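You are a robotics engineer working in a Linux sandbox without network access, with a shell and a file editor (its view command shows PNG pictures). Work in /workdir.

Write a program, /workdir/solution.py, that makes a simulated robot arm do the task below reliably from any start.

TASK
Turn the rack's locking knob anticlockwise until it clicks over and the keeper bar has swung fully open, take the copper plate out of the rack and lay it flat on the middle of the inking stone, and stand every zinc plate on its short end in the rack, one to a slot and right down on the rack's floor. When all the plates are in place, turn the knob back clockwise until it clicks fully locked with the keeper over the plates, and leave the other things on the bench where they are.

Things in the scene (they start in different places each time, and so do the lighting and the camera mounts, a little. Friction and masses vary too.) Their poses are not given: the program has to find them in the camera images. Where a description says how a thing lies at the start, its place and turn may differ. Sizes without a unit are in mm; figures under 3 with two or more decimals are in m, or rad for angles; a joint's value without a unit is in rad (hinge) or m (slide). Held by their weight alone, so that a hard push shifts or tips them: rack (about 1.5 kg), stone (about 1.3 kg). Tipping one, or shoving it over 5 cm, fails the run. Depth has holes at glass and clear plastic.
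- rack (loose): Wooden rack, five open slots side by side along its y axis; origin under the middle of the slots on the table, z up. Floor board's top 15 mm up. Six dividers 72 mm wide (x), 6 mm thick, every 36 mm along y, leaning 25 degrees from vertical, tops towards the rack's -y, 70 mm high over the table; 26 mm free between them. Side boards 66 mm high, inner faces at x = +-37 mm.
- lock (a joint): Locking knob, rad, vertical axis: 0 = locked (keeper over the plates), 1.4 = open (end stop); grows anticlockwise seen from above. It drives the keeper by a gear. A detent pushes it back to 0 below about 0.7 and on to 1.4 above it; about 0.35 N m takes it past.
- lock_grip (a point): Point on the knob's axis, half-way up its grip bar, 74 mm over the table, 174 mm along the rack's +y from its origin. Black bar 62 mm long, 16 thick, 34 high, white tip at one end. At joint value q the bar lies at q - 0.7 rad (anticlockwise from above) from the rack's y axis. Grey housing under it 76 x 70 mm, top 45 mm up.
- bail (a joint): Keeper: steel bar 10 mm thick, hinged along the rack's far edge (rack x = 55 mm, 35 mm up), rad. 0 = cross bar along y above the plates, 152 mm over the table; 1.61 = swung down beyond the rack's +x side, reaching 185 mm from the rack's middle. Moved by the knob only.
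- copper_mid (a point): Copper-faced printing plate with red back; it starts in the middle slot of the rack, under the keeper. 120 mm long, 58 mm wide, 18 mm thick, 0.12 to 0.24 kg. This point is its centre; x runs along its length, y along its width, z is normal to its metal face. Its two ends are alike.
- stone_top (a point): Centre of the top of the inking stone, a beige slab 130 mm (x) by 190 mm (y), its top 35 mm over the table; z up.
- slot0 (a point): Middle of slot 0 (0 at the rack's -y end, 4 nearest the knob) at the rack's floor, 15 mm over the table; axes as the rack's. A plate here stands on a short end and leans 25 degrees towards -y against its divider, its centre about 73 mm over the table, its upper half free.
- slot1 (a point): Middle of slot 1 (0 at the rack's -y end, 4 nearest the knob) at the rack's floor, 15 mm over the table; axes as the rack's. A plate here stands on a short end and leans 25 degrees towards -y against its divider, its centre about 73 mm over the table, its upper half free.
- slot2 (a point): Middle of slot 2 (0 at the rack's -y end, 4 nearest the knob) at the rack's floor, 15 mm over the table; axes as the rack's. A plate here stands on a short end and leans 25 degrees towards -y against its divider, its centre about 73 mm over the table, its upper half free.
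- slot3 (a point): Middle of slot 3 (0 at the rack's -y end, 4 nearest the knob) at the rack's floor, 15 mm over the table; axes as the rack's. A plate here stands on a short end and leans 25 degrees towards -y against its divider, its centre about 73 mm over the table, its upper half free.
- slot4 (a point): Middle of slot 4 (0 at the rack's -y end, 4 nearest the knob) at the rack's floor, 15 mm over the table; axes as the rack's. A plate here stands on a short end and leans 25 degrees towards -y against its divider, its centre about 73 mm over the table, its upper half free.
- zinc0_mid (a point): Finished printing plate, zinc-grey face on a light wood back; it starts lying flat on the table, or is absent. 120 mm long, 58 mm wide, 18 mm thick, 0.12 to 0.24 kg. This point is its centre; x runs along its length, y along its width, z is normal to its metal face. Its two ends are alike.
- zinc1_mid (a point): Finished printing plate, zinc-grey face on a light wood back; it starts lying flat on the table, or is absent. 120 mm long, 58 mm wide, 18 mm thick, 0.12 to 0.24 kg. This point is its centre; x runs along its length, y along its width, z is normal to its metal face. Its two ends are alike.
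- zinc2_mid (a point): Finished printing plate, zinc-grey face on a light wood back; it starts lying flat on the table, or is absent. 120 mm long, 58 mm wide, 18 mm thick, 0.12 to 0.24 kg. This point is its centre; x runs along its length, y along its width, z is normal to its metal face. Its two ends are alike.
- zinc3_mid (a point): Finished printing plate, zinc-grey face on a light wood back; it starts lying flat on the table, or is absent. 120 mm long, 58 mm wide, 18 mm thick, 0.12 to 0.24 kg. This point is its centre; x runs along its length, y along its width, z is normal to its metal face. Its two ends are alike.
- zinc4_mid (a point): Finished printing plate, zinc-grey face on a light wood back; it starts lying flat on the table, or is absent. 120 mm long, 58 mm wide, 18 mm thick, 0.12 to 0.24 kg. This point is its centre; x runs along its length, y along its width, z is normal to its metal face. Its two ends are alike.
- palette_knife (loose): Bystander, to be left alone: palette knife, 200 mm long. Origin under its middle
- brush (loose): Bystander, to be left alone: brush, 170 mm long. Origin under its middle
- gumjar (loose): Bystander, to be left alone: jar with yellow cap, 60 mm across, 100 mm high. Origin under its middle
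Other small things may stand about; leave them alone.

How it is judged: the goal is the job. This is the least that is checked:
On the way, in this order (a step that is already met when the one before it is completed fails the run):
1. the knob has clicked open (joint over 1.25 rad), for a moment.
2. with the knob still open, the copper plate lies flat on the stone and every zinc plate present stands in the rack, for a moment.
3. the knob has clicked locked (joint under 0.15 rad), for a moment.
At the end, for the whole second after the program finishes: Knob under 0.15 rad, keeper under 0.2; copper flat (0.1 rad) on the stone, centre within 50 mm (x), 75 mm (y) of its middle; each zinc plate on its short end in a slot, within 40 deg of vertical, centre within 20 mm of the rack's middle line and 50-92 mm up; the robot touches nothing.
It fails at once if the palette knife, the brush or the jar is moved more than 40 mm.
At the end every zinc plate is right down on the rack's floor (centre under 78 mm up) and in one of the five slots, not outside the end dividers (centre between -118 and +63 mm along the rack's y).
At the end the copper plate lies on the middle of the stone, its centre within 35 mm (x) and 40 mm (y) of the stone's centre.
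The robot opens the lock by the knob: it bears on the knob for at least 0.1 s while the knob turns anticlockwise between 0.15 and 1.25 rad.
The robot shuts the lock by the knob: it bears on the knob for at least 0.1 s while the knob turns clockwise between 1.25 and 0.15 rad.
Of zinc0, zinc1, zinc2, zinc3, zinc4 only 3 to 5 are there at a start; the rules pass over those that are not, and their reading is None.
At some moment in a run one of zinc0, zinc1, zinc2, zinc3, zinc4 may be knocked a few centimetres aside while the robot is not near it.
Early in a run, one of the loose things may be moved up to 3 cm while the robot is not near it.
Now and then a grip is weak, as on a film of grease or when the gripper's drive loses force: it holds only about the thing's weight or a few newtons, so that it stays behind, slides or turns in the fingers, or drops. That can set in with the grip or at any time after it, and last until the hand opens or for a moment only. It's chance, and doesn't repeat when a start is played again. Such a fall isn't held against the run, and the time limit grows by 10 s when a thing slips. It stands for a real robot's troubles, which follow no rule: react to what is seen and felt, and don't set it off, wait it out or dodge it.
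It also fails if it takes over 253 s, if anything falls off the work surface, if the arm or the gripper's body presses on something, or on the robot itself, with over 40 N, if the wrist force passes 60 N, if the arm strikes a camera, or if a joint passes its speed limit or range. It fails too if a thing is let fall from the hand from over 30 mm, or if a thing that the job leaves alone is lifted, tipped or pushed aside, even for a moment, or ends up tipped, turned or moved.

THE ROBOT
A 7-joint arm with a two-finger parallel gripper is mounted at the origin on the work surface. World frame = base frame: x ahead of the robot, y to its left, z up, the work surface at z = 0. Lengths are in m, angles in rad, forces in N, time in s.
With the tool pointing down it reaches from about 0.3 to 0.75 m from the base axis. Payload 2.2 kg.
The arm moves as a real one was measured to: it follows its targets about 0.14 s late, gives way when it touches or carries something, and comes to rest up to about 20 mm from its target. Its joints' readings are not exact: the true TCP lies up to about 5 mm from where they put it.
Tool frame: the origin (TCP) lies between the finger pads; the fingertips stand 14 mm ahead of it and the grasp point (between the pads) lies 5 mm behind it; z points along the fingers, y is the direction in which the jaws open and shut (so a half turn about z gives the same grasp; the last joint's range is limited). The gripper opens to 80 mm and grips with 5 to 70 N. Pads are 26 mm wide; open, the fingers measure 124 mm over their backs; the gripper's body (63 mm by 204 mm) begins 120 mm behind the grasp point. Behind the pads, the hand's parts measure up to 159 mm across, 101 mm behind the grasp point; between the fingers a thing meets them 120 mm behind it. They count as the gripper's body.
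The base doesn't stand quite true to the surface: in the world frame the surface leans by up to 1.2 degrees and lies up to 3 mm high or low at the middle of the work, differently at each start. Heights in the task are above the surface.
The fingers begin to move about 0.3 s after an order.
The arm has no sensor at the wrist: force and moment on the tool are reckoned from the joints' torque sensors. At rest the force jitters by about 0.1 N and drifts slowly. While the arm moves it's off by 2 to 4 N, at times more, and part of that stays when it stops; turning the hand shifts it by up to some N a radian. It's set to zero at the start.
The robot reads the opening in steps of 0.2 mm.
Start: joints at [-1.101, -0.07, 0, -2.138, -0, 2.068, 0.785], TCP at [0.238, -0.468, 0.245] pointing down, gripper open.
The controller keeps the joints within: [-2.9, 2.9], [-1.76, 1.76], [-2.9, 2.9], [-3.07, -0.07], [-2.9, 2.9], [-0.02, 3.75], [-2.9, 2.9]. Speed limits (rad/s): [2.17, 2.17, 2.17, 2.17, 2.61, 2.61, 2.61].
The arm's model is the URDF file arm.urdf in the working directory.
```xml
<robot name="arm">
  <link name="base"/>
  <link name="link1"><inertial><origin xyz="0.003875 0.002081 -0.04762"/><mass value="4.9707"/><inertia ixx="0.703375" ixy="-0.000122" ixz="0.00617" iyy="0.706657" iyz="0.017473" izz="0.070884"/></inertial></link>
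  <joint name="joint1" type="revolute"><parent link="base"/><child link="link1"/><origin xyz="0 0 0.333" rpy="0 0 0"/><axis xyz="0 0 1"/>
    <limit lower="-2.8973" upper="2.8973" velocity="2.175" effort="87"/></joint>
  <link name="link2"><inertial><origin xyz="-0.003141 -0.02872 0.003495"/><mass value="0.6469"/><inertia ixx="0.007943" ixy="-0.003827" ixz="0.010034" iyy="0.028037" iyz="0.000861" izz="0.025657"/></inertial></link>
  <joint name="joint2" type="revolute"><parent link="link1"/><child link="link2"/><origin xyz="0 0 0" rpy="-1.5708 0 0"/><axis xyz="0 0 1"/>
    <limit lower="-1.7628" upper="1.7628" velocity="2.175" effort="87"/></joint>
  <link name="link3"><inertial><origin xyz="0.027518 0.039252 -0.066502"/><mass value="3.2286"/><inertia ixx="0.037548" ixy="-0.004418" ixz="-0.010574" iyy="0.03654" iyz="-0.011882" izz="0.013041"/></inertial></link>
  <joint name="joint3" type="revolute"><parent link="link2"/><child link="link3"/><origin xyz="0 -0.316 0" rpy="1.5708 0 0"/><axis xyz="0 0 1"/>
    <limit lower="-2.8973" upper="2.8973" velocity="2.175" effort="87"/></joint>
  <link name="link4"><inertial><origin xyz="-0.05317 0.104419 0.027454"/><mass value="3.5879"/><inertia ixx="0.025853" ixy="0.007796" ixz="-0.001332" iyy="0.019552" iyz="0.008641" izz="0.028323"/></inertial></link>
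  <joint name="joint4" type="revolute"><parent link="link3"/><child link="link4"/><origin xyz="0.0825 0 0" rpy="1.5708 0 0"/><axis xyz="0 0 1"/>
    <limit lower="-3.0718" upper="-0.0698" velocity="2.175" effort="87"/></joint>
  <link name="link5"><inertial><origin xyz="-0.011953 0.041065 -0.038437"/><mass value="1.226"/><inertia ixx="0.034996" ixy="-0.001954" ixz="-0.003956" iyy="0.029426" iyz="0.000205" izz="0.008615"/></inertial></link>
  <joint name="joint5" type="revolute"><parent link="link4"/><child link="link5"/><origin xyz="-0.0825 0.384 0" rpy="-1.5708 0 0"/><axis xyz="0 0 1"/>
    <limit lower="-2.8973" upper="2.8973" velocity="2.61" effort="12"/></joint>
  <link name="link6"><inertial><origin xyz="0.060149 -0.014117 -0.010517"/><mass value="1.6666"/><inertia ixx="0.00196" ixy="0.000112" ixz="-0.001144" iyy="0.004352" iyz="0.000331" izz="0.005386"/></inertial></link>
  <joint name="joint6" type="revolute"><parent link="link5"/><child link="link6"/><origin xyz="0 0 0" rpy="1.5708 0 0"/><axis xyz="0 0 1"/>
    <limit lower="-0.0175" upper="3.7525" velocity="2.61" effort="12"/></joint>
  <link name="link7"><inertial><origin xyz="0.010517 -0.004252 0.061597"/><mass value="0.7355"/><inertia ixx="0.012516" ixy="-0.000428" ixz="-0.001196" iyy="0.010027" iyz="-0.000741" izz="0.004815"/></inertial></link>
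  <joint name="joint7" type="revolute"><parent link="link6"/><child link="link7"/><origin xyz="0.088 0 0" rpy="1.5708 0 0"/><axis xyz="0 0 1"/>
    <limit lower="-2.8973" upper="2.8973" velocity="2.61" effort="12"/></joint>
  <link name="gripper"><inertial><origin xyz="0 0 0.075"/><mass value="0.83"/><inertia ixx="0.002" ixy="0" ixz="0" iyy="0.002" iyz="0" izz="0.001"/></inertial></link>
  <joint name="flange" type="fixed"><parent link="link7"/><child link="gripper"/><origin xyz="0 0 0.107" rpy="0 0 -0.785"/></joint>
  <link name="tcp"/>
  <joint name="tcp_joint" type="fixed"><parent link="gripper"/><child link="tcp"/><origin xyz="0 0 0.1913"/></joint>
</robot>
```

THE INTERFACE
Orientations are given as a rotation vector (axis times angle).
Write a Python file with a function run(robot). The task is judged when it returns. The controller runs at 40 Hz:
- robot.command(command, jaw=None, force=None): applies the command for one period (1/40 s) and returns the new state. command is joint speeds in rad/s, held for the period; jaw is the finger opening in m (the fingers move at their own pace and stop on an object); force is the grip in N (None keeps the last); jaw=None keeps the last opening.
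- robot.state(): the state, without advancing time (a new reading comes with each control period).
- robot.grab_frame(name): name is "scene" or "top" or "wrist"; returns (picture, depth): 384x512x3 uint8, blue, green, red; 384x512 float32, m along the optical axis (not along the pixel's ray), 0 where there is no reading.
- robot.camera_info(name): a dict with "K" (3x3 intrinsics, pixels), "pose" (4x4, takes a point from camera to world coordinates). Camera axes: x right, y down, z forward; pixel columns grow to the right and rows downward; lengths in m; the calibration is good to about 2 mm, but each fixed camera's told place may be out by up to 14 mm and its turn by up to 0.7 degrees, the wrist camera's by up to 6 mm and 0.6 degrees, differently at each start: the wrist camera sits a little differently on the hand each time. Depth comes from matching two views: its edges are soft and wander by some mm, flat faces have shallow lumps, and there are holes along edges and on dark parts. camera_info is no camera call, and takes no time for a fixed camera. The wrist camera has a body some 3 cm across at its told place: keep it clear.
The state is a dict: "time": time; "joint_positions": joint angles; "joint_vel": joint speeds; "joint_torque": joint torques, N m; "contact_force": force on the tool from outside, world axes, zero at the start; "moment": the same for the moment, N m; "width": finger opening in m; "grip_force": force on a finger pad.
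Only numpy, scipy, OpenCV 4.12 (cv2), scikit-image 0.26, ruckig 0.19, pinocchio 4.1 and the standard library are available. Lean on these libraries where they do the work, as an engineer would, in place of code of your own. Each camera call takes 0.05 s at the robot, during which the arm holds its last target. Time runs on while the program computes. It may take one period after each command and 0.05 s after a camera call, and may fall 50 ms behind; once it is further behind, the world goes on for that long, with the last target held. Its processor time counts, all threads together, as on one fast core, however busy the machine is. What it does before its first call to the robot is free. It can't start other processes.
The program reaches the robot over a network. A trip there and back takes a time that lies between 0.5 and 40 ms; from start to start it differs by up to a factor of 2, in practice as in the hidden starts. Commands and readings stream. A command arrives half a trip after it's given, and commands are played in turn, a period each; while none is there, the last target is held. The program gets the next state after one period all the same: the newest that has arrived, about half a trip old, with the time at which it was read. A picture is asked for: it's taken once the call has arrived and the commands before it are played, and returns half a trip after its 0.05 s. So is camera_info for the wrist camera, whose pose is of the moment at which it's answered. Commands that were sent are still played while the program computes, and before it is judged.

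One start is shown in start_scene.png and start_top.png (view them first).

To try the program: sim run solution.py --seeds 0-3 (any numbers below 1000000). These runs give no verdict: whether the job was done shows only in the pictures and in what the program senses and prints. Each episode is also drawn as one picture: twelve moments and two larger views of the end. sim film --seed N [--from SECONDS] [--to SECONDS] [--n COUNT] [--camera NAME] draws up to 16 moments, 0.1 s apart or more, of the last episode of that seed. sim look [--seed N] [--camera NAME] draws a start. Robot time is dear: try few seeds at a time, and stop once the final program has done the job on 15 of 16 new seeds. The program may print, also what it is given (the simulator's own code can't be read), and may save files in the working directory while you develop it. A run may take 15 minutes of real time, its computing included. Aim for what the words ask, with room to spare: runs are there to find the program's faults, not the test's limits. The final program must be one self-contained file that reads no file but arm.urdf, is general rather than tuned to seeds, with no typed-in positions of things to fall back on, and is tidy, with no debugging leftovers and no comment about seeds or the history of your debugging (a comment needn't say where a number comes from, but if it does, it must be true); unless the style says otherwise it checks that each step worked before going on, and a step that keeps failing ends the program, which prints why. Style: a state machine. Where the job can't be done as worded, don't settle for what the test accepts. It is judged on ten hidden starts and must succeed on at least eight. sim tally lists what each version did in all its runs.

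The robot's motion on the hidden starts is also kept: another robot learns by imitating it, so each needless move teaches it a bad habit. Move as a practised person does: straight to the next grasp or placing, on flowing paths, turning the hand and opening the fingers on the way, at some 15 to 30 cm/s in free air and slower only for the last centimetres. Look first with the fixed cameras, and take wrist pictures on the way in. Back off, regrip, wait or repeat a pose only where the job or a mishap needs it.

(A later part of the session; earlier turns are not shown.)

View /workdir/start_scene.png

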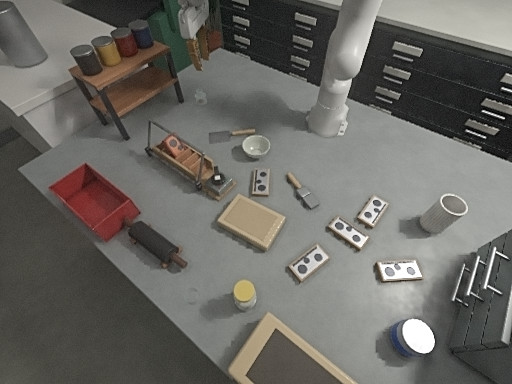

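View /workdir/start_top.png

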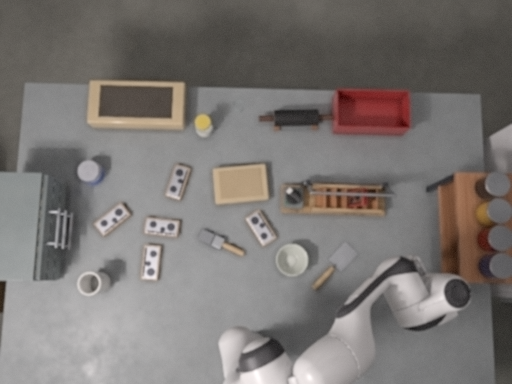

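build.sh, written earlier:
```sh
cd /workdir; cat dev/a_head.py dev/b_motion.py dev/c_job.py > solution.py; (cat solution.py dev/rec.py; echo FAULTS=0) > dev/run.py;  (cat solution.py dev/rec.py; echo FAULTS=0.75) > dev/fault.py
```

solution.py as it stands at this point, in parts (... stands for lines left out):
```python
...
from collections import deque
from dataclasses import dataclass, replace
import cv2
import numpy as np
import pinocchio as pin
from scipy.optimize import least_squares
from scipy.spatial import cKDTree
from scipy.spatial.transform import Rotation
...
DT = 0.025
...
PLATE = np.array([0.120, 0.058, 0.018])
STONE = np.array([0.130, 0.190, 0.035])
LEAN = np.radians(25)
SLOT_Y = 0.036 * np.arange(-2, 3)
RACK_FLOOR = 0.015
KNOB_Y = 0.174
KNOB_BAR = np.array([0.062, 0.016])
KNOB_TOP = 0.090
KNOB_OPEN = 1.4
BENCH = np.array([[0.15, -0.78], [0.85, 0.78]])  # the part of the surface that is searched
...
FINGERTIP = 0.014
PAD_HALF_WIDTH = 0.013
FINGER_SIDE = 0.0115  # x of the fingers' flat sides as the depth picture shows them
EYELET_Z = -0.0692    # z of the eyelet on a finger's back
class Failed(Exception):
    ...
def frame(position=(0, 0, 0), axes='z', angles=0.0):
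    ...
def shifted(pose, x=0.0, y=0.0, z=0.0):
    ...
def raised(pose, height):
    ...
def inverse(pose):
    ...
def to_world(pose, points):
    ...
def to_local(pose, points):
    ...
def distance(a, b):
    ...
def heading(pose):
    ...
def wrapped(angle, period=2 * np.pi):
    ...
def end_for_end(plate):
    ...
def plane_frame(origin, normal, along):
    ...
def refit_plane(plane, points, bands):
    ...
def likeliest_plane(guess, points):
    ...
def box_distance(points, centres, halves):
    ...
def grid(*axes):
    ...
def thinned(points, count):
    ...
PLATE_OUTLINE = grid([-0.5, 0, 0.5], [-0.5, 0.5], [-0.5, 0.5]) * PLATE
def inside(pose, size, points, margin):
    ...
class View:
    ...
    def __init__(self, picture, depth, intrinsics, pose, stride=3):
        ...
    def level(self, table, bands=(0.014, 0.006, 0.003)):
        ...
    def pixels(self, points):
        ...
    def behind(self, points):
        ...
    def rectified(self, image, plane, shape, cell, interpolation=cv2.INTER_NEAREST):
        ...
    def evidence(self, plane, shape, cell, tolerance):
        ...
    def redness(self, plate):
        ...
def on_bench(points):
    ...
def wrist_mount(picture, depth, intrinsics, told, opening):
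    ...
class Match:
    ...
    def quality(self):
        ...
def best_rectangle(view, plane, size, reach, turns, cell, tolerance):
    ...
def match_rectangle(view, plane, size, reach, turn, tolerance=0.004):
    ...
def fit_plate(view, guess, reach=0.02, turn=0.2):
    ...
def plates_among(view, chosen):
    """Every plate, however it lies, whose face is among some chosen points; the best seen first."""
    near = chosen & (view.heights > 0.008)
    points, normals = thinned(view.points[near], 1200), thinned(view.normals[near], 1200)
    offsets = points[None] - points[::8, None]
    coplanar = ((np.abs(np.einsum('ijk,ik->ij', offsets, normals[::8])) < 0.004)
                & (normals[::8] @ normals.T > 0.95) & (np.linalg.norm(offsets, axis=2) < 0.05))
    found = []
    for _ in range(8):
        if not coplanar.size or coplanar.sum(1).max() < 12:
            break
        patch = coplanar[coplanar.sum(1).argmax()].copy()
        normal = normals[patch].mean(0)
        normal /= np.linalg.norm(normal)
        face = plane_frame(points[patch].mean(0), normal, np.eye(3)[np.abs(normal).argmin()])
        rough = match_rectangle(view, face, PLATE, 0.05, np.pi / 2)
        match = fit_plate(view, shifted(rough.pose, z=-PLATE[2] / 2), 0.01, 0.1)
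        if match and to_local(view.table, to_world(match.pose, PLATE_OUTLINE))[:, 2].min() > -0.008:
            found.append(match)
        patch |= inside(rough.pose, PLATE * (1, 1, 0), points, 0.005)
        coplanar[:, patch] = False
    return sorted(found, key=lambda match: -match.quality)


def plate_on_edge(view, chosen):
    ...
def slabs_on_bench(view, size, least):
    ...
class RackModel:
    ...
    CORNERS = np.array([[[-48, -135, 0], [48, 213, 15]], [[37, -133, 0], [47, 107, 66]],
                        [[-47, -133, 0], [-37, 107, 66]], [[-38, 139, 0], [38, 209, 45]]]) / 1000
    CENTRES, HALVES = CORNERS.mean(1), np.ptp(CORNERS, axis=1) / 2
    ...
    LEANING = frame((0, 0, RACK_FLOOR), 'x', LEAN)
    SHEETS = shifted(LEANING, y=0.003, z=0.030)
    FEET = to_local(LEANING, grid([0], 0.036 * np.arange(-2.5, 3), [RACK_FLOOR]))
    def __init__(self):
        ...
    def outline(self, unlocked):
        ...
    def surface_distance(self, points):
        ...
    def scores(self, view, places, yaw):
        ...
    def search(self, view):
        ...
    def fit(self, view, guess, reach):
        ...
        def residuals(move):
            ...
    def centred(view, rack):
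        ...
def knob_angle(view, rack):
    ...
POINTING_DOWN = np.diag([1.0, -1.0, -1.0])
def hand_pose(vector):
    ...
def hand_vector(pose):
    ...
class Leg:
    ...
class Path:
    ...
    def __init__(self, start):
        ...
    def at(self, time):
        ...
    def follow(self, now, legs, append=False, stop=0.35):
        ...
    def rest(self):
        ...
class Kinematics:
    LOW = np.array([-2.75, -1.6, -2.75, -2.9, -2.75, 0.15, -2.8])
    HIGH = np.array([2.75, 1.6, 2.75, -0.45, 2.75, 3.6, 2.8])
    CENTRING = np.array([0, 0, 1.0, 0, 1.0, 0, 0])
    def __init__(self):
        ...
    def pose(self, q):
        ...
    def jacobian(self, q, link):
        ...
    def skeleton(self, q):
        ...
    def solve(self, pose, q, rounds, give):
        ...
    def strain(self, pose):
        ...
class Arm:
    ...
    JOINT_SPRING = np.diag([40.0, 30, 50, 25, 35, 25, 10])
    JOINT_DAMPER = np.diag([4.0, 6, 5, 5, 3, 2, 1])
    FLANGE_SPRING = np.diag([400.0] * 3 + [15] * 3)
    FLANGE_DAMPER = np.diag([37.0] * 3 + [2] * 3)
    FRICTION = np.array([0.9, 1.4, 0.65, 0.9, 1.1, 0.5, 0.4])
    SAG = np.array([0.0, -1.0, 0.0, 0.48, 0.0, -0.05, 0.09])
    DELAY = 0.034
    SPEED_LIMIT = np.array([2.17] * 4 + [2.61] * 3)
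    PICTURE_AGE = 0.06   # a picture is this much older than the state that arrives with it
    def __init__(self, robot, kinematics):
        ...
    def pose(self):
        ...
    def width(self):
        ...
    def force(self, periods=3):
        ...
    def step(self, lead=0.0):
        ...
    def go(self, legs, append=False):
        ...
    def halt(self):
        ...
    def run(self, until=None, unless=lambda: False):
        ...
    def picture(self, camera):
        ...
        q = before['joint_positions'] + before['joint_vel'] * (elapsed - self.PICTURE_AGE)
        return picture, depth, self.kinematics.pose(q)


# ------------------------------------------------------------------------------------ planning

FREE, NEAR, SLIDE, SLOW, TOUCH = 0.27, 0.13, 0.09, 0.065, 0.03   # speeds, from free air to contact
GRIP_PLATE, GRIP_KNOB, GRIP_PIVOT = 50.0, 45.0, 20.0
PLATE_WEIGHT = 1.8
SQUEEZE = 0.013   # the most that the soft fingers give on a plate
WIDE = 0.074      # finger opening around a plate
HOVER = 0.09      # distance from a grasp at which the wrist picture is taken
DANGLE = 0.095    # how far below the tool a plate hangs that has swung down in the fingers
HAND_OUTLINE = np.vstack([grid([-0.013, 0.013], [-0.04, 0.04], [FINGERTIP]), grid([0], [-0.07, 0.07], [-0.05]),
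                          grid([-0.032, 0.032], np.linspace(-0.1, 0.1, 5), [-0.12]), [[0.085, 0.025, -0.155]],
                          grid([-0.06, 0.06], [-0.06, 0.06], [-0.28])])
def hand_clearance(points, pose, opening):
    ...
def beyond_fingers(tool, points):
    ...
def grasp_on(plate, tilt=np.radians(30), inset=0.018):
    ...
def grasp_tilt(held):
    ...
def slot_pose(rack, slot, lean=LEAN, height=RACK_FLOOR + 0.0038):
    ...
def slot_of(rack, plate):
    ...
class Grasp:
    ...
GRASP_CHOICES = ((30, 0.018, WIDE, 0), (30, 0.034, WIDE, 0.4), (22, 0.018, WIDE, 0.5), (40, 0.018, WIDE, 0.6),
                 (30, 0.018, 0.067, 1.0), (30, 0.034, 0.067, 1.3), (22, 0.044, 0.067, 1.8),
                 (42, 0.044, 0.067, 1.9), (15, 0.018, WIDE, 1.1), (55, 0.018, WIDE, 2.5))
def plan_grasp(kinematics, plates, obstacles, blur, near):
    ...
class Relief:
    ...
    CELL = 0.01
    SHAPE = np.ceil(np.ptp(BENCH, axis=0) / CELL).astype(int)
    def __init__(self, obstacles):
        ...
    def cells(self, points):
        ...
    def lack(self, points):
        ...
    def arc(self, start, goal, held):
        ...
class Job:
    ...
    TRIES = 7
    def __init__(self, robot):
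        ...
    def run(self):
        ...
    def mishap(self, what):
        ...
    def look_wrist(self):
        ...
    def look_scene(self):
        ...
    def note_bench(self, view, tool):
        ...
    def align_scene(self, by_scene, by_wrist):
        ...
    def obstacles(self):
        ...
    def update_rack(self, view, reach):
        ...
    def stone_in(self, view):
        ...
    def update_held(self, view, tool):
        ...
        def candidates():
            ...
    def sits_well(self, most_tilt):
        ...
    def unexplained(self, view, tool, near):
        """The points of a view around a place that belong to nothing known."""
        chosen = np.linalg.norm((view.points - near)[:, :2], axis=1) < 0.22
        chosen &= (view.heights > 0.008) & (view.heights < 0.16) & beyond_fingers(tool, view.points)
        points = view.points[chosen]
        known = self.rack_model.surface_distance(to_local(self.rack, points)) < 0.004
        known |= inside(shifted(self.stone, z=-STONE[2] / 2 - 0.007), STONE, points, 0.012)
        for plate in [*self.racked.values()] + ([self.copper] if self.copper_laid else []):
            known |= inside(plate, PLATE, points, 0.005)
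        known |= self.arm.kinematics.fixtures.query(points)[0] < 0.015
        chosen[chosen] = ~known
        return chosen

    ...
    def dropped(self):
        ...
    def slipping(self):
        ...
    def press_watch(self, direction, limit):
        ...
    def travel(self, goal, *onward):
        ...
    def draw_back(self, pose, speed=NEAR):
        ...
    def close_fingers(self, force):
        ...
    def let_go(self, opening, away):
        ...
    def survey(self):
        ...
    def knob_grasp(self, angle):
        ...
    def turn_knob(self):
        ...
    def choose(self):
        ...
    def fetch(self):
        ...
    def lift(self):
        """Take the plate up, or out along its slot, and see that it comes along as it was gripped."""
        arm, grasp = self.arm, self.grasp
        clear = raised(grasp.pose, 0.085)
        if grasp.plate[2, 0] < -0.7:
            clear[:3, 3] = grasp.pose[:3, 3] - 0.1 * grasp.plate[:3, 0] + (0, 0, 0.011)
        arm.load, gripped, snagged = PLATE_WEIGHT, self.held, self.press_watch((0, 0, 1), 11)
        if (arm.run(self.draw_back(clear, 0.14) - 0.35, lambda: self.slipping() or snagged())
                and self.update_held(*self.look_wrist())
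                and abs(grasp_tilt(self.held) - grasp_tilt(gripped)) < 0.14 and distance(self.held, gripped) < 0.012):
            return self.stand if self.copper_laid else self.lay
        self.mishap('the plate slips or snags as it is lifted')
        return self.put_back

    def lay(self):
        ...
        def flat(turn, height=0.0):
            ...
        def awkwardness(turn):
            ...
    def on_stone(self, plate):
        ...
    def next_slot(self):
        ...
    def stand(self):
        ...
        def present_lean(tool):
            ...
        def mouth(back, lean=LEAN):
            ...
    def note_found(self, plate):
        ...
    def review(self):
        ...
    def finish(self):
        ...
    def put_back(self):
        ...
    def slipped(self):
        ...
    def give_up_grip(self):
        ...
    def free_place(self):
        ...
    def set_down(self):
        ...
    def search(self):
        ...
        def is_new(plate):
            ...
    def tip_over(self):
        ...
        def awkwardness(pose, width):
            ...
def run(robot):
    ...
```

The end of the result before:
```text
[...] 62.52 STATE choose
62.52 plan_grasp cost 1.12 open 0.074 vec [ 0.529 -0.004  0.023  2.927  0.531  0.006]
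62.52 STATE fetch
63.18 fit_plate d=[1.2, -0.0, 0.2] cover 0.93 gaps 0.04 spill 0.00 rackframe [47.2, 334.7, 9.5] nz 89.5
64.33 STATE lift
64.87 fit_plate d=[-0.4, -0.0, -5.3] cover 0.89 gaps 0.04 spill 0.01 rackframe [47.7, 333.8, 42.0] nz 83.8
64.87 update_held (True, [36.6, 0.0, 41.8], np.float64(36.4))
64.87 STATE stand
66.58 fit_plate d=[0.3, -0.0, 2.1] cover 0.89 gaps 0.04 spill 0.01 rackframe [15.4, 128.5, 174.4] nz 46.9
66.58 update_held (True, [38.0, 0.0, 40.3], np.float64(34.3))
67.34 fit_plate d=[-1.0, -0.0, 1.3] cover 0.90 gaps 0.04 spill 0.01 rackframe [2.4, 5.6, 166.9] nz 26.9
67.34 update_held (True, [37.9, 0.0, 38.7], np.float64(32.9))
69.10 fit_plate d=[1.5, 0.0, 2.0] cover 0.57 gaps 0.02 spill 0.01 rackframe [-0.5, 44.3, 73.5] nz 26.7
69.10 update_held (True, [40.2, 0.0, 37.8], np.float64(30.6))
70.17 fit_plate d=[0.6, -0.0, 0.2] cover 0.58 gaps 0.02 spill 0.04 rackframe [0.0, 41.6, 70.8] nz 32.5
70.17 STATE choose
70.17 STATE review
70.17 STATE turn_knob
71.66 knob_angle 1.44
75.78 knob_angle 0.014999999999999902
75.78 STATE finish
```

```bash
cd /workdir; python - <<'E'
def rep(a,b):
    global s
    assert s.count(a)==1,(a,s.count(a));s=s.replace(a,b)
p='dev/a_head.py';s=open(p).read()
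rep('''        if match and to_local(view.table, to_world(match.pose, PLATE_OUTLINE))[:, 2].min() > -0.008:
            found.append(match)
''','''        if match and to_local(view.table, to_world(match.pose, PLATE_OUTLINE))[:, 2].min() > -0.008:
            own = inside(match.pose, PLATE, view.points, 0.002)
            if chosen[own].sum() > 0.6 * own.sum():
                found.append(match)
''')
open(p,'w').write(s)
p='dev/c_job.py';s=open(p).read()
rep("< 0.14 and distance(self.held, gripped) < 0.012","< 0.23 and distance(self.held, gripped) < 0.018")
rep("to_local(self.rack, points)) < 0.004","to_local(self.rack, points)) < 0.006")
rep("= 50.0, 45.0, 20.0","= 55.0, 45.0, 20.0")
open(p,'w').write(s)
E
sh dev/build.sh; awk 'length>110' solution.py | wc -l; sed -n '/^# -* planning/,$p' solution.py | head -470
```

```bash
cd /workdir; sed -n '/^# -* planning/,$p' solution.py | tail -n +471; grep -c . solution.py
```

```text
15
# ------------------------------------------------------------------------------------ planning

FREE, NEAR, SLIDE, SLOW, TOUCH = 0.27, 0.13, 0.09, 0.065, 0.03   # speeds, from free air to contact
GRIP_PLATE, GRIP_KNOB, GRIP_PIVOT = 55.0, 45.0, 20.0
PLATE_WEIGHT = 1.8
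SQUEEZE = 0.013   # the most that the soft fingers give on a plate
WIDE = 0.074      # finger opening around a plate
HOVER = 0.09      # distance from a grasp at which the wrist picture is taken
DANGLE = 0.095    # how far below the tool a plate hangs that has swung down in the fingers
HAND_OUTLINE = np.vstack([grid([-0.013, 0.013], [-0.04, 0.04], [FINGERTIP]), grid([0], [-0.07, 0.07], [-0.05]),
                          grid([-0.032, 0.032], np.linspace(-0.1, 0.1, 5), [-0.12]), [[0.085, 0.025, -0.155]],
                          grid([-0.06, 0.06], [-0.06, 0.06], [-0.28])])


def hand_clearance(points, pose, opening):
    """Distance from the nearest point to the hand, whose large parts are taken oversize."""
    local = to_local(pose, points)
    local = local[(np.abs(local - (0, 0, -0.16)) < (0.13, 0.15, 0.21)).all(1)]
    local[:, 1] = np.abs(local[:, 1])
    thickness = np.clip(0.003 + 0.42 * (FINGERTIP - local[:, 2]), 0.003, 0.042)
    fingers = np.maximum.reduce([np.abs(local[:, 0]) - PAD_HALF_WIDTH, local[:, 2] - FINGERTIP,
                                 opening / 2 - local[:, 1], local[:, 1] - opening / 2 - thickness])
    body = box_distance(local, np.array([[0, 0, -0.17], [0, 0, -0.28], [0.06, 0, -0.18]]),
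                        np.array([[0.042, 0.112, 0.055], [0.07, 0.07, 0.08], [0.035, 0.05, 0.035]]))
    return np.minimum(fingers, body).min(initial=0.03)


def beyond_fingers(tool, points):
    return to_local(tool, points)[:, 2] > FINGERTIP + 0.015


def grasp_on(plate, tilt=np.radians(30), inset=0.018):
    """Hand pose across a plate's width, fingertips `inset` from its centre and short of its back."""
    tips = (-inset, 0, 0.003 - PLATE[2] / 2 + PAD_HALF_WIDTH * np.sin(tilt))
    return shifted(plate @ hand_pose((*tips, 0, tilt, 0)), z=-FINGERTIP)


def grasp_tilt(held):
    """The `tilt` of grasp_on, from a plate's pose in the tool frame."""
    return np.arctan2(held[2, 0], held[0, 0])


def slot_pose(rack, slot, lean=LEAN, height=RACK_FLOOR + 0.0038):
    """A plate with the middle of its lower end at a height in a slot's middle plane."""
    foot = (0, SLOT_Y[slot] - (height - RACK_FLOOR) * np.tan(LEAN), height)
    upright = plane_frame(foot, (0, np.cos(lean), np.sin(lean)), (0, 0, -1))
    return shifted(rack @ upright, x=-PLATE[0] / 2)


def slot_of(rack, plate):
    """The slot that a plate's lower end is in, or None, and whether the plate is right down."""
    local = inverse(rack) @ plate
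    down = local[:3, 0] * -np.sign(local[2, 0])
    x, y, z = local[:3, 3] + down * PLATE[0] / 2
    offsets = np.abs(SLOT_Y - y - (z - RACK_FLOOR) * np.tan(LEAN))
    if abs(x) > 0.02 or z > 0.06 or offsets.min() > 0.014 or down[2] > -np.cos(0.68):
        return None, False
    return int(offsets.argmin()), bool(local[2, 3] < 0.077)


@dataclass
class Grasp:
    plate: np.ndarray
    pose: np.ndarray
    opening: float
    cost: float


# Tilt in degrees, inset, opening, and what the choice costs against the plain grasp.
GRASP_CHOICES = ((30, 0.018, WIDE, 0), (30, 0.034, WIDE, 0.4), (22, 0.018, WIDE, 0.5), (40, 0.018, WIDE, 0.6),
                 (30, 0.018, 0.067, 1.0), (30, 0.034, 0.067, 1.3), (22, 0.044, 0.067, 1.8),
                 (42, 0.044, 0.067, 1.9), (15, 0.018, WIDE, 1.1), (55, 0.018, WIDE, 2.5))


def plan_grasp(kinematics, plates, obstacles, blur, near):
    """The best way to take one of the plate poses by its -x end, or None.

    Clearance counts most, then room in the joints, then a short move from the pose `near`.
    Points within `blur` of a plate are taken to be its own.
    """
    options, start = [], hand_vector(near)
    for plate in plates:
        for tilt, inset, opening, price in GRASP_CHOICES:
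            pose = grasp_on(plate, np.radians(tilt), inset)
            move = hand_vector(pose) - start
            if pose[2, 2] < -np.cos(0.9) and abs(pose[2, 1]) < 0.65:
                options.append(Grasp(plate, pose, opening, price + np.linalg.norm(move[:3]) + 0.5 * np.abs(move[3:]).sum()))
    best = None
    for grasp in sorted(options, key=lambda option: option.cost):
        if best and grasp.cost >= best.cost:
            break
        others = obstacles[~inside(grasp.plate, PLATE, obstacles, blur)]
        poses = grasp.pose, shifted(grasp.pose, z=-HOVER)
        clearance = min(hand_clearance(others, pose, grasp.opening) for pose in poses)
        grasp.cost += 400 * max(0, 0.009 - clearance) + max(map(kinematics.strain, poses))
        if clearance > -0.004 and grasp.cost < (best.cost if best else np.inf):
            best = grasp
    return best


class Relief:
    """Heights of the obstacles over the bench, each widened by 3 cm."""

    CELL = 0.01
    SHAPE = np.ceil(np.ptp(BENCH, axis=0) / CELL).astype(int)

    def __init__(self, obstacles):
        heights = np.zeros(self.SHAPE, np.float32)
        np.maximum.at(heights, self.cells(obstacles), obstacles[:, 2])
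        self.heights = cv2.dilate(heights, cv2.getStructuringElement(cv2.MORPH_ELLIPSE, (7, 7)))

    def cells(self, points):
        index = np.clip(((points[..., :2] - BENCH[0]) / self.CELL).astype(int), 0, self.SHAPE - 1)
        return index[..., 0], index[..., 1]

    def lack(self, points):
        """How much some points must rise to be clear of the obstacles."""
        return max(0.0, (self.heights[self.cells(points)] + 0.025 - points[:, 2]).max())

    def arc(self, start, goal, held):
        """Legs from start to goal on an arc just high enough for the hand and what it holds."""
        a, b = hand_vector(start), hand_vector(goal)
        length = np.linalg.norm((b - a)[:2])
        if length < 0.06:
            return [Leg(goal, NEAR)]
        shares = np.linspace(0, 1, 31)
        lack = []
        for share in shares:
            pose = hand_pose(a + share * (b - a))
            probes = [to_world(pose, HAND_OUTLINE)]
            if held is not None:
                probes += [to_world(pose @ held, PLATE_OUTLINE), [pose[:3, 3] - (0, 0, DANGLE - 0.015)]]
            lack.append(self.lack(np.vstack(probes)))
        edge = min(0.33, 0.12 / length)
        rise = np.minimum(1, np.minimum(shares, 1 - shares) / edge)
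        lack = lack - np.where(shares < 0.5, lack[0], lack[-1]) * (1 - rise)
        height = np.clip((lack / np.maximum(rise, 0.4)).max(), min(0.03, 0.06 * length), 0.15)
        poses = [raised(hand_pose(a + share * (b - a)), height) for share in (edge, 1 - edge)] + [goal]
        return [Leg(pose, FREE, 0.6) for pose in poses]


# --------------------------------------------------------------------------------- the machine

class Job:
    """The state machine. Each state is a method that returns the next state, or None at the end.

    Without mishaps: survey, turn_knob, then choose, fetch, lift and lay (copper) or stand (zinc)
    for each plate, then turn_knob and finish. The other states recover from slips and drops.
    """

    TRIES = 7

    def __init__(self, robot):
        kinematics, self.rack_model = Kinematics(), RackModel()
        self.robot, self.arm = robot, Arm(robot, kinematics)
        self.mount = self.wrist_intrinsics = self.scene_intrinsics = self.scene_pose = None
        self.table = self.rack = self.stone = None
        self.first_scene = self.scene = None
        self.seen = None           # points on everything that stands on the bench
        self.zinc_count = 0
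        self.lying = []            # plates that the scene camera last saw flat on the bench
        self.hidden = []           # plates that it saw earlier, but no longer
        self.racked = {}           # slot -> pose of the zinc plate in it
        self.copper, self.copper_laid = None, False
        self.stray = None          # a zinc plate that a mishap has left somewhere
        self.unlocked = False
        self.grasp, self.gripped_at = None, 0.0
        self.held = None           # the gripped plate's pose in the tool frame
        self.missing = None        # where a plate that must be looked for is thought to be
        self.exit = self.arm.pose  # where the move that is under way ends
        self.mishaps = 0

    def run(self):
        state = self.survey
        while state:
            state = state()

    def mishap(self, what):
        self.mishaps += 1
        print(f"{self.arm.state['time']:.1f} s: {what}")
        if self.mishaps >= self.TRIES:
            raise Failed(f'{self.TRIES} mishaps in one step, the last: {what}')

    # Looking

    def look_wrist(self):
        picture, depth, tool = self.arm.picture('wrist')
        return View(picture, depth, self.wrist_intrinsics, tool @ self.mount).level(self.table), tool

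    def look_scene(self):
        picture, depth, tool = self.arm.picture('scene')
        self.note_bench(View(picture, depth, self.scene_intrinsics, self.scene_pose, 2).level(self.table), tool)

    def note_bench(self, view, tool):
        """Note the stone, the flat plates and the obstacles that a scene picture shows."""
        self.scene, kinematics = view, self.arm.kinematics
        if not self.copper_laid:
            self.stone = next((match.pose for match in slabs_on_bench(view, STONE, 0.4)), self.stone)
        lying = [shifted(match.pose, z=-PLATE[2] / 2) for match in slabs_on_bench(view, PLATE, 0.48)]
        self.hidden = [old for old in self.lying + self.hidden if all(distance(old, new) > 0.05 for new in lying)]
        self.lying = lying
        points = view.points[(view.heights > 0.008) & on_bench(view.points)]
        links = kinematics.skeleton(self.arm.state['joint_positions'])
        points = points[(cKDTree(links).query(points)[0] > 0.14)
                        & ~inside(shifted(tool, z=-0.05), (0.04, 0.16, 0.12), points, 0.03)
                        & ~inside(shifted(tool, 0.02, 0, -0.17), (0.14, 0.22, 0.14), points, 0.03)]
        if kinematics.fixtures is None:
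            tall = (points[:, 2] > 0.045) & ~inside(self.rack, (0.2, 0.52, 0.4), points, 0)
            kinematics.fixtures = cKDTree(points[tall][::2])
        self.seen = np.vstack([points, kinematics.fixtures.data])

    def align_scene(self, by_scene, by_wrist):
        """Shift the scene camera's pose towards agreement with the wrist camera."""
        if distance(by_scene, by_wrist) < 0.025:
            self.scene_pose[:2, 3] += 0.6 * (by_wrist - by_scene)[:2, 3]

    @property
    def obstacles(self):
        return np.vstack([self.seen, to_world(self.rack, self.rack_model.outline(self.unlocked))]
                         + [to_world(plate, PLATE_OUTLINE) for plate in self.racked.values()])

    def update_rack(self, view, reach):
        rack = self.rack_model.fit(view, self.rack, reach)
        if rack is not None:
            self.rack = rack
        return rack is not None

    def stone_in(self, view):
        local = inverse(view.table) @ self.stone
        top = view.table @ frame((*local[:2, 3], STONE[2]), angles=heading(local))
        match = match_rectangle(view, top, STONE, 0.045, 0.2, 0.006)
        if match.cover < 0.25 or match.gaps > 0.1:
            return self.stone
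        face = view.points[inside(match.pose, STONE * (0.9, 0.9, 0.4), view.points, 0)]
        return shifted(match.pose, z=np.median(to_local(match.pose, face)[:, 2]))

    def update_held(self, view, tool):
        """Measure how the plate sits between the fingers; False if it can't be made out there."""
        def candidates():
            yield fit_plate(view, tool @ self.held, 0.015, 0.1)
            yield from plates_among(view, inside(tool, (0.2, 0.046, 0.2), view.points, 0))

        for match in filter(None, candidates()):
            seen = inverse(tool) @ match.pose
            if abs(seen[1, 1]) > 0.97 and abs(seen[1, 3]) < 0.01 and np.linalg.norm(seen[:3, 3]) < 0.075:
                seen = end_for_end(seen) if seen[1, 1] > 0 else seen
                normal = seen[:3, 2] * (1, 0, 1)
                self.held = plane_frame(seen[:3, 3] * (1, 0, 1), normal / np.linalg.norm(normal), seen[:3, 0])
                return True
        return False

    def sits_well(self, most_tilt):
        """Whether the plate is still held by its upper half, and the hand not too far turned to it."""
        tips = to_local(self.held, np.array([0, 0, FINGERTIP]))
        return np.radians(10) < grasp_tilt(self.held) < np.radians(most_tilt) and -0.062 < tips[0] < 0

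    def unexplained(self, view, tool, near):
        """The points of a view around a place that belong to nothing known."""
        chosen = np.linalg.norm((view.points - near)[:, :2], axis=1) < 0.22
        chosen &= (view.heights > 0.008) & (view.heights < 0.16) & beyond_fingers(tool, view.points)
        points = view.points[chosen]
        known = self.rack_model.surface_distance(to_local(self.rack, points)) < 0.006
        known |= inside(shifted(self.stone, z=-STONE[2] / 2 - 0.007), STONE, points, 0.012)
        for plate in [*self.racked.values()] + ([self.copper] if self.copper_laid else []):
            known |= inside(plate, PLATE, points, 0.005)
        known |= self.arm.kinematics.fixtures.query(points)[0] < 0.015
        chosen[chosen] = ~known
        return chosen

    # Feeling and small moves

    def dropped(self):
        return self.arm.width < self.gripped_at - 0.008

    def slipping(self):
        return self.dropped() or max(state['grip_force'] for state in list(self.arm.history)[-3:]) < GRIP_PLATE / 2

    def press_watch(self, direction, limit):
        """A test for a push against `direction` that has built up from now on."""
        idle = self.arm.force(8)
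        return lambda: (idle - self.arm.force()) @ direction > limit

    def travel(self, goal, *onward):
        """Set off for a goal over everything known, and on; returns the time of reaching the goal."""
        legs = Relief(self.obstacles).arc(self.exit, goal, self.held)
        self.exit = goal
        return self.arm.go(legs + [Leg(pose, speed, 0.7) for pose, speed in onward], append=True)[len(legs) - 1]

    def draw_back(self, pose, speed=NEAR):
        self.arm.yielding, self.exit = False, pose
        return self.arm.go([Leg(pose, speed, 0.35)])[0]

    def close_fingers(self, force):
        """Shut the fingers as the move under way ends, and wait until they stand."""
        arm = self.arm
        arm.jaw, arm.grip, before = 0.0, force, arm.width
        arm.run()
        arm.yielding = True
        arm.run(arm.clock + 1.5, lambda: arm.width < before - 0.002
                and abs(arm.width - arm.history[-4]['width']) < 0.0005)
        self.gripped_at = arm.width

    def let_go(self, opening, away):
        """Open the fingers, look over the bench meanwhile, and start to draw back."""
        arm = self.arm
        arm.jaw, arm.yielding, ordered = opening, True, arm.clock
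        arm.run(ordered + 0.15)
        self.look_scene()
        arm.load, self.held = 0.0, None
        arm.run(arm.clock + 1.5, lambda: arm.clock > ordered + 0.35 and arm.width > opening - 0.008)
        return self.draw_back(shifted(arm.pose, z=-away))

    # States of the job

    def survey(self):
        """Calibrate the wrist camera, and find the rack, the stone and the plates."""
        robot, tool = self.robot, self.arm.pose
        wrist, scene = robot.camera_info('wrist'), robot.camera_info('scene')
        self.wrist_intrinsics, self.scene_intrinsics = wrist['K'], scene['K']
        self.mount = wrist_mount(*robot.grab_frame('wrist'), wrist['K'], inverse(tool) @ wrist['pose'],
                                 self.arm.width)
        for _ in range(3):
            shot = (*robot.grab_frame('scene'), scene['K'])
            told = View(*shot, scene['pose']).level(np.eye(4), (0.04, 0.015, 0.006, 0.004))
            error = to_world(told.table, np.r_[BENCH.mean(0), 0])[2]
            self.scene_pose, self.table = raised(scene['pose'], -error), raised(told.table, -error)
            view = self.first_scene = View(*shot, self.scene_pose.copy(), 2).level(self.table)
            self.rack = self.rack_model.search(view)
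            if self.rack is not None:
                self.note_bench(view, tool)
                self.zinc_count = len(self.lying)
            if self.stone is not None and 3 <= self.zinc_count <= len(SLOT_Y):
                return self.turn_knob
        raise Failed('the scene camera does not show the rack, the stone and 3 to 5 zinc plates')

    def knob_grasp(self, angle):
        return self.rack @ hand_pose((0, KNOB_Y, 0.064 + FINGERTIP, np.pi / 2 + angle - KNOB_OPEN / 2, 0, 0))

    def turn_knob(self):
        """Turn the knob from the end it stands at to the other one."""
        arm, opening, above = self.arm, 0.040, 0.1
        start, goal = (KNOB_OPEN, 0.0) if self.unlocked else (0.0, KNOB_OPEN)
        expected = self.knob_grasp(start)
        arrival = self.travel(raised(expected, above), (raised(expected, 0.05), NEAR))
        arm.run(arrival - 1.0)
        arm.jaw = opening
        arm.run(arrival + 0.05)
        view, _ = self.look_wrist()
        angle = knob_angle(view, self.rack) if self.update_rack(view, 0.042) else None
        if angle is None:
            self.mishap('the wrist camera does not show the rack and its knob')
            self.draw_back(raised(expected, above + 0.04))
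            return self.turn_knob
        if not self.unlocked:
            self.align_scene(expected, self.knob_grasp(start))
        grasp = self.knob_grasp(start if abs(angle - start) < 0.2 else angle)
        arm.run(arm.go([Leg(raised(grasp, 0.042), NEAR, 0.3), Leg(grasp, SLIDE, 0.3)])[0])
        if not arm.run(arm.path.rest - 0.3, self.press_watch((0, 0, -1), 9)):
            self.mishap('the fingers met something on the way to the knob')
            self.draw_back(raised(grasp, above))
            return self.turn_knob
        self.close_fingers(GRIP_KNOB)
        if abs(arm.width - KNOB_BAR[1]) < 0.008:
            arm.go([Leg(self.knob_grasp(goal), SLOW, 0.4, turn_rate=1.1)])
            arm.run(arm.path.rest - 0.15)
        arm.run(self.let_go(opening - 0.004, above) - 0.3)
        view, _ = self.look_wrist()
        self.update_rack(view, 0.012)
        angle = knob_angle(view, self.rack)
        if angle is None or abs(angle - goal) > 0.14:
            self.mishap('the knob has not clicked over')
            return self.turn_knob
        self.unlocked, self.mishaps = not self.unlocked, 0
        if not self.unlocked:
            return self.finish
        self.copper = slot_pose(self.rack, len(SLOT_Y) // 2, LEAN + 0.12)
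        return self.choose

    def choose(self):
        """Pick the next plate and the grasp on it, or go on to lock up."""
        if not self.copper_laid:
            plates = [self.copper]
        elif self.stray is not None:
            plates = [self.stray]
        elif self.lying:
            plates = self.lying
        elif len(self.racked) < self.zinc_count:
            plates = self.hidden
        else:
            return self.review
        if not plates:
            raise Failed('a zinc plate is missing')
        grasp = plan_grasp(self.arm.kinematics, plates + [end_for_end(plate) for plate in plates],
                           self.obstacles, 0.011, self.knob_grasp(KNOB_OPEN / 2))
        if grasp is None and abs(plates[0][2, 1]) > 0.6:
            self.missing = plates[0]
            return self.tip_over
        if grasp is None:
            raise Failed('there is no room to grasp the next plate')
        self.grasp = grasp
        self.lying, self.hidden = ([plate for plate in group if distance(plate, grasp.plate) > 0.035]
                                   for group in (self.lying, self.hidden))
        return self.fetch

    def fetch(self):
        """Go to the plate, put the grasp right with the wrist camera, and take hold."""
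        arm, planned = self.arm, self.grasp
        arrival = self.travel(shifted(planned.pose, z=-HOVER), (shifted(planned.pose, z=-0.028), NEAR))
        arm.run(arrival - 0.9)
        arm.jaw = planned.opening
        arm.run(arrival + 0.17)
        view, tool = self.look_wrist()
        match = fit_plate(view, planned.plate, 0.03, 0.3)
        if match is None:
            self.mishap('the plate is not where it was seen')
            self.missing = planned.plate
            self.draw_back(self.exit)
            return self.search
        if self.copper_laid and self.stray is None:
            self.align_scene(planned.plate, match.pose)
        points = thinned(view.points[(view.heights > 0.006) & beyond_fingers(tool, view.points)], 2500)
        grasp = replace(planned, plate=match.pose, pose=match.pose @ inverse(planned.plate) @ planned.pose)
        if hand_clearance(points[~inside(match.pose, PLATE, points, 0.005)], grasp.pose, grasp.opening) < 0.004:
            grasp = plan_grasp(arm.kinematics, [match.pose], points, 0.005, tool)
        if grasp is None:
            self.mishap('there is no room for the fingers at this end of the plate')
            self.seen = np.vstack([self.seen, points])
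            self.draw_back(self.exit)
            return self.note_found(match.pose)
        self.grasp, arm.jaw = grasp, grasp.opening
        aside = np.linalg.norm(to_local(planned.pose, grasp.pose[:3, 3])[:2])
        if aside > 0.022:
            self.mishap('the grasp lies well off from where it was planned')
            self.draw_back(shifted(grasp.pose, z=-HOVER))
            return self.fetch
        lined_up = shifted(grasp.pose, z=-0.021 - aside / 2)
        arm.run(arm.go([Leg(lined_up, NEAR, 0.3), Leg(grasp.pose, SLIDE, 0.3)])[0])
        if not arm.run(arm.path.rest - 0.25, self.press_watch(grasp.pose[:3, 2], 9)):
            self.mishap('the fingers met something on the way to the plate')
            self.draw_back(shifted(grasp.pose, z=-HOVER))
            return self.fetch
        self.close_fingers(GRIP_PLATE)
        if not -SQUEEZE < arm.width - PLATE[1] < 0.004:
            self.mishap('the fingers did not close on the plate')
            self.missing = grasp.plate
            self.let_go(WIDE, HOVER)
            return self.search
        self.held = inverse(grasp.pose) @ grasp.plate
        return self.lift

    def lift(self):
        """Take the plate up, or out along its slot, and see that it comes along as it was gripped."""
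        arm, grasp = self.arm, self.grasp
        clear = raised(grasp.pose, 0.085)
        if grasp.plate[2, 0] < -0.7:
            clear[:3, 3] = grasp.pose[:3, 3] - 0.1 * grasp.plate[:3, 0] + (0, 0, 0.011)
        arm.load, gripped, snagged = PLATE_WEIGHT, self.held, self.press_watch((0, 0, 1), 11)
        if (arm.run(self.draw_back(clear, 0.14) - 0.35, lambda: self.slipping() or snagged())
                and self.update_held(*self.look_wrist())
                and abs(grasp_tilt(self.held) - grasp_tilt(gripped)) < 0.23 and distance(self.held, gripped) < 0.018):
            return self.stand if self.copper_laid else self.lay
        self.mishap('the plate slips or snags as it is lifted')
        return self.put_back

    def lay(self):
        """Carry the copper plate to the middle of the stone and lay it flat."""
        arm = self.arm

        def flat(turn, height=0.0):
            return shifted(self.stone, z=PLATE[2] / 2 + height) @ frame(angles=turn) @ inverse(self.held)
```

```text

        def awkwardness(turn):
            return (abs(hand_vector(flat(turn))[3] - hand_vector(self.exit)[3])
                    + 200 * max(0, 0.015 - hand_clearance(self.obstacles, flat(turn, 0.025), WIDE))
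                    + arm.kinematics.strain(flat(turn)))

        turn = min(np.pi / 2 * np.arange(4), key=awkwardness)
        if not arm.run(self.travel(flat(turn, 0.085), (flat(turn, 0.04), NEAR)) + 0.05, self.slipping):
            return self.slipped
        view, tool = self.look_wrist()
        self.stone = self.stone_in(view)
        if not (self.update_held(view, tool) and self.sits_well(47)):
            return self.slipped
        ends = arm.go([Leg(flat(turn, 0.025), NEAR, 0.3), Leg(flat(turn, 0.005), SLIDE, 0.3),
                       Leg(flat(turn, -0.002), TOUCH, 0.25)])
        if not arm.run(ends[0], self.dropped):
            return self.slipped
        if not arm.run(arm.path.rest - 0.1, self.press_watch((0, 0, -1), 9)):
            arm.halt()
        self.missing, stone = flat(turn) @ self.held, self.stone
        arm.run(self.let_go(WIDE, 0.08) - 0.3)
        self.stone = stone
        match = fit_plate(self.look_wrist()[0], self.missing)
        if match and self.on_stone(match.pose):
            return self.note_found(match.pose)
        self.mishap('the copper plate does not lie on the middle of the stone')
        return self.search

    def on_stone(self, plate):
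        local = inverse(self.stone) @ plate
        return (np.abs(local[:3, 3] - (0, 0, PLATE[2] / 2)) < (0.018, 0.022, 0.012)).all() and local[2, 2] > 0.997

    def next_slot(self):
        """The rack is filled towards the knob, so that the hand never reaches over a plate."""
        free = [slot for slot in range(len(SLOT_Y)) if slot not in self.racked]
        easy = [slot for slot in free if slot + 1 not in self.racked]
        left = max(1, self.zinc_count - len(self.racked))
        return (easy if len(easy) >= left else free)[-left]

    def stand(self):
        """Carry a zinc plate to a free slot and slide it down to the rack's floor."""
        arm = self.arm
        slot = self.next_slot()

        def present_lean(tool):
            return np.arcsin(np.clip(to_local(self.rack, (tool @ self.held)[:3, 0] + self.rack[:3, 3])[1], -1, 1))

        def mouth(back, lean=LEAN):
            """Hand pose with the plate's lower end `back` from just inside the slot."""
            return shifted(slot_pose(self.rack, slot, lean, 0.06), x=-back) @ inverse(self.held)

        arrival = self.travel(mouth(0.062), (mouth(0.035), SLOW))
        if arrival - arm.clock > 1.0:
            if not arm.run(arrival - 0.7, self.slipping):
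                return self.slipped
            view, tool = self.look_wrist()
            self.update_rack(view, 0.036)
            if not (self.update_held(view, tool) and self.sits_well(75)):
                return self.slipped
            arrival = arm.go([Leg(mouth(0.062), FREE), Leg(mouth(0.035), SLOW, 0.6)])[0]
        if not arm.run(arrival + 0.05, self.dropped):
            return self.slipped
        view, tool = self.look_wrist()
        self.update_rack(view, 0.012)
        if not (self.update_held(view, tool) and self.sits_well(85)):
            return self.slipped
        # A plate that has swung down in the fingers enters as it hangs and is leant over inside.
        lean = LEAN if present_lean(tool) > LEAN - 0.15 else max(0.0, present_lean(tool))
        seated = slot_pose(self.rack, slot)
        bottom = shifted(seated, x=0.003, z=-0.001) @ inverse(self.held)
        ends = arm.go([Leg(mouth(0.028, lean), SLOW, 0.3), Leg(mouth(0, lean), SLOW, 0.2),
                       Leg(shifted(seated, x=-0.004) @ inverse(self.held), SLIDE, 0.2), Leg(bottom, TOUCH, 0.2)])
        arm.run(ends[0], self.dropped)
        pressed = self.press_watch(seated[:3, 0], 7)
        if not arm.run(arm.path.rest - 0.05, lambda: pressed() or self.dropped()):
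            arm.halt()
        if not self.dropped():
            view, tool = self.look_wrist()
            self.update_rack(view, 0)
            self.update_held(view, tool)
            if to_local(seated, (tool @ self.held)[:3, 3])[0] < -0.015:
                self.mishap('the plate caught on the way into its slot')
                self.draw_back(mouth(0.062))
                return self.stand
        self.missing = slot_pose(self.rack, slot, LEAN + 0.07)
        arm.run(self.let_go(WIDE, 0.075) - 0.3)
        match = fit_plate(self.look_wrist()[0], self.missing)
        if match and slot_of(self.rack, match.pose) == (slot, True):
            return self.note_found(match.pose)
        self.mishap('the plate does not stand right down in its slot')
        return self.search

    def note_found(self, plate):
        """Book the plate in hand as done if it is in its place, else as to be fetched again."""
        slot, down = slot_of(self.rack, plate)
        if not self.copper_laid:
            self.copper, self.copper_laid = plate, self.on_stone(plate)
            done = self.copper_laid
        else:
            done = down and slot not in self.racked
            self.stray = None if done else plate
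            if done:
                self.racked[slot] = plate
        if done:
            self.mishaps = 0
        return self.choose

    def review(self):
        """Before locking, see in the last scene picture that the copper has not been knocked aside."""
        stone = self.stone_in(self.scene)
        face = shifted(stone, z=PLATE[2]) @ frame(angles=heading(inverse(stone) @ self.copper))
        match = match_rectangle(self.scene, face, PLATE, 0.07, 0.6, 0.006)
        if match.quality > 0.48 and (np.abs(to_local(stone, match.pose[:3, 3])[:2]) > (0.027, 0.032)).any():
            self.mishap('the copper plate has been knocked off the middle of the stone')
            self.copper, self.copper_laid = shifted(match.pose, z=-PLATE[2] / 2), False
            return self.choose
        return self.turn_knob

    def finish(self):
        self.arm.run()

    # States after a mishap

    def put_back(self):
        """Lower a plate that slips while being lifted back onto its place, to grip it afresh."""
        arm, grasp = self.arm, self.grasp
        if not self.dropped():
            arm.go([Leg(grasp.pose, NEAR, 0.25)])
            pressed = self.press_watch((0, 0, -1), 10)
            arm.run(unless=lambda: pressed() or self.dropped())
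        self.missing = grasp.plate
        self.let_go(WIDE, max(0.02, HOVER + to_local(grasp.pose, arm.halt()[:3, 3])[2]))
        return self.search

    def slipped(self):
        self.mishap('the plate has dropped' if self.dropped() else 'the plate slips in the fingers')
        return self.give_up_grip if self.dropped() else self.set_down

    def give_up_grip(self):
        arm = self.arm
        stop = arm.halt()
        self.missing = stop @ self.held
        arm.jaw, arm.load, self.held = WIDE, 0.0, None
        self.draw_back(raised(stop, max(0.0, 0.13 - stop[2, 3])))
        return self.search

    def free_place(self):
        """A pose for the held plate, flat on the stone or the bench, close by and clear all round."""
        tool, obstacles = self.arm.pose, self.obstacles
        relief = Relief(obstacles)
        facing = hand_vector(tool)[3]
        if not self.copper_laid and np.linalg.norm((tool - self.stone)[:2, 3]) < 0.15:
            return self.stone @ frame((0, 0, PLATE[2] / 2), angles=facing - heading(self.stone))
        steps = np.arange(-0.54, 0.55, 0.03)
        options = grid(steps, steps, np.pi / 4 * np.arange(-2, 3)) + (*tool[:2, 3], facing)
        options = options[on_bench(options) & (np.abs(np.hypot(*options[:, :2].T) - 0.5) < 0.18)]
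        c, s = np.cos(options[:, 2:]), np.sin(options[:, 2:])
        along, across = grid(np.linspace(-0.06, 0.08, 5), [-0.03, 0, 0.03]).T
        footprints = options[:, None, :2] + np.stack([c * along - s * across, s * along + c * across], -1)
        options = options[relief.heights[relief.cells(footprints)].max(1) == 0]
        effort = np.hypot(*(options[:, :2] - tool[:2, 3]).T) + 0.1 * np.abs(options[:, 2] - facing)
        around = grid(np.arange(-0.15, 0.11, 0.008), np.arange(-0.08, 0.081, 0.008), [0])
        for x, y, turn in options[np.argsort(effort)]:
            plate = self.table @ frame((x, y, PLATE[2] / 2), angles=turn)
            glass = np.mean(self.first_scene.behind(to_world(plate, around)) == -1) > 0.03   # holes in the depth
            if (not glass and hand_clearance(obstacles, grasp_on(plate), WIDE) > 0.01
                    and self.arm.kinematics.strain(grasp_on(plate)) < 2):
                return plate
        raise Failed('there is no free place to set the plate down')

    def set_down(self):
        """Lay a slipping plate down: its hanging end first, then over about that end until flat."""
        arm, plate = self.arm, self.free_place()
        flat = grasp_on(plate)
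        poses = [flat.copy() for _ in range(3)]
        for pose, (ahead, up) in zip(poses, ((0.8, 1.05), (0.25, 0.6), (0, 0.03))):
            pose[:3, 3] += DANGLE * (ahead * plate[:3, 0] + up * plate[:3, 2])
        self.exit = arm.halt()
        if not arm.run(self.travel(raised(poses[0], 0.04), *((pose, SLIDE) for pose in poses)) + 0.6, self.dropped):
            return self.give_up_grip
        arm.grip, arm.yielding = GRIP_PIVOT, True
        pressed = self.press_watch((0, 0, -1), 20)
        if not arm.run(unless=lambda: pressed() or self.dropped()):
            arm.halt()
        self.missing = plate
        self.let_go(WIDE, HOVER)
        return self.search

    def search(self):
        """Find the plate that is missing: from where the hand is, then from above and round it."""
        arm, near = self.arm, self.missing[:3, 3]
        others = [plate for plate in self.lying + self.hidden if distance(plate, self.missing) > 0.035]
        by_rack = inside(self.rack, (0.2, 0.4, 1), near[None], 0)[0]
        facing = heading(self.rack) + np.pi / 2 if by_rack else hand_vector(arm.pose)[3]
        viewpoints = [shifted(hand_pose((*near[:2], 0.03, facing + swing, tilt, 0)), x=-0.03, z=-0.2)
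                      for swing, tilt in ((0, -0.3 * by_rack), (0.9, -0.35), (-0.9, -0.35), (0, 0.45))]

        def is_new(plate):
            return np.linalg.norm(plate[:3, 3] - near) < 0.35 and not any(
                inside(other, (0.08, 0.08, 0.022), plate[None, :3, 3], 0)[0] for other in others)

        for viewpoint in [None] + [pose for pose in viewpoints if arm.kinematics.strain(pose) < 2]:
            if viewpoint is not None:
                self.travel(viewpoint)
            arm.run()
            arm.run(arm.clock + 1.5, lambda: arm.width > PLATE[1])
            view, tool = self.look_wrist()
            self.look_scene()
            if by_rack:
                self.update_rack(view, 0)
            unknown = self.unexplained(view, tool, near)
            seen = [(view, match.pose) for match in plates_among(view, unknown)
                    if match.quality > (0.5 if slot_of(self.rack, match.pose)[0] is None else 0.3)]
            for source, plate in seen + [(self.scene, plate) for plate in self.lying]:
                if is_new(plate) and (self.copper_laid or source.redness(plate) > 1.15):
                    self.seen = np.vstack([self.seen, thinned(view.points[unknown], 1500)])
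                    return self.note_found(plate)
            plate = plate_on_edge(view, unknown)
            if plate is not None:
                return self.note_found(plate)
        raise Failed('the plate that slipped cannot be found')

    def tip_over(self):
        """Take a plate that stands on a long edge by its thickness, and let it down flat in a free place."""
        arm, opening = self.arm, 0.042
        self.mishap('the plate has come to stand on an edge')
        plate = self.missing if self.missing[2, 1] > 0 else self.missing @ frame(axes='x', angles=np.pi)
        others = self.obstacles
        others = others[~inside(plate, PLATE, others, 0.011)]

        def awkwardness(pose, width):
            return (400 * max(0, 0.009 - hand_clearance(others, pose, width)) + arm.kinematics.strain(pose)
                    + 0.2 * abs(hand_vector(pose)[3] - hand_vector(arm.pose)[3]))

        pinches = [plate @ frame((along, 0.02, 0), 'XZ', (np.pi / 2, turn))
                   for along in (0, -0.025, 0.025) for turn in (0, np.pi)]
        pinch = min(pinches, key=lambda pose: awkwardness(pose, opening))
        if hand_clearance(others, pinch, opening) < -0.004:
            raise Failed('there is no room to grasp the plate that stands on its edge')
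        arm.jaw = opening
        arm.run(self.travel(shifted(pinch, z=-0.07), (pinch, SLIDE)) + 0.3)
        if not arm.run(arm.path.rest - 0.25, self.press_watch(pinch[:3, 2], 9)):
            self.draw_back(shifted(pinch, z=-HOVER))
            arm.jaw = WIDE
            return self.search
        self.close_fingers(GRIP_PLATE)
        if arm.width > PLATE[2] / 2:
            self.missing = self.free_place()
            self.held, arm.load = inverse(pinch) @ plate, PLATE_WEIGHT
            ends = (np.eye(4), end_for_end(np.eye(4)))
            leaning = min((self.missing @ end @ frame((0, 0, 0.019), 'x', np.radians(roll)) @ inverse(self.held)
                           for end in ends for roll in (55, 125)), key=lambda pose: awkwardness(pose, WIDE))
            arm.run(self.draw_back(raised(pinch, 0.08)) - 0.3)
            if not arm.run(self.travel(raised(leaning, 0.06), (leaning, SLOW)) + 0.3, self.dropped):
                return self.give_up_grip
            if not arm.run(unless=self.press_watch((0, 0, -1), 7)):
                arm.halt()
        arm.run(self.let_go(opening, HOVER) - 0.2)
        arm.jaw = WIDE
        return self.search


def run(robot):
    try:
        Job(robot).run()
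    except Failed as why:
        print(f'Stopped: {why}')
1242
```

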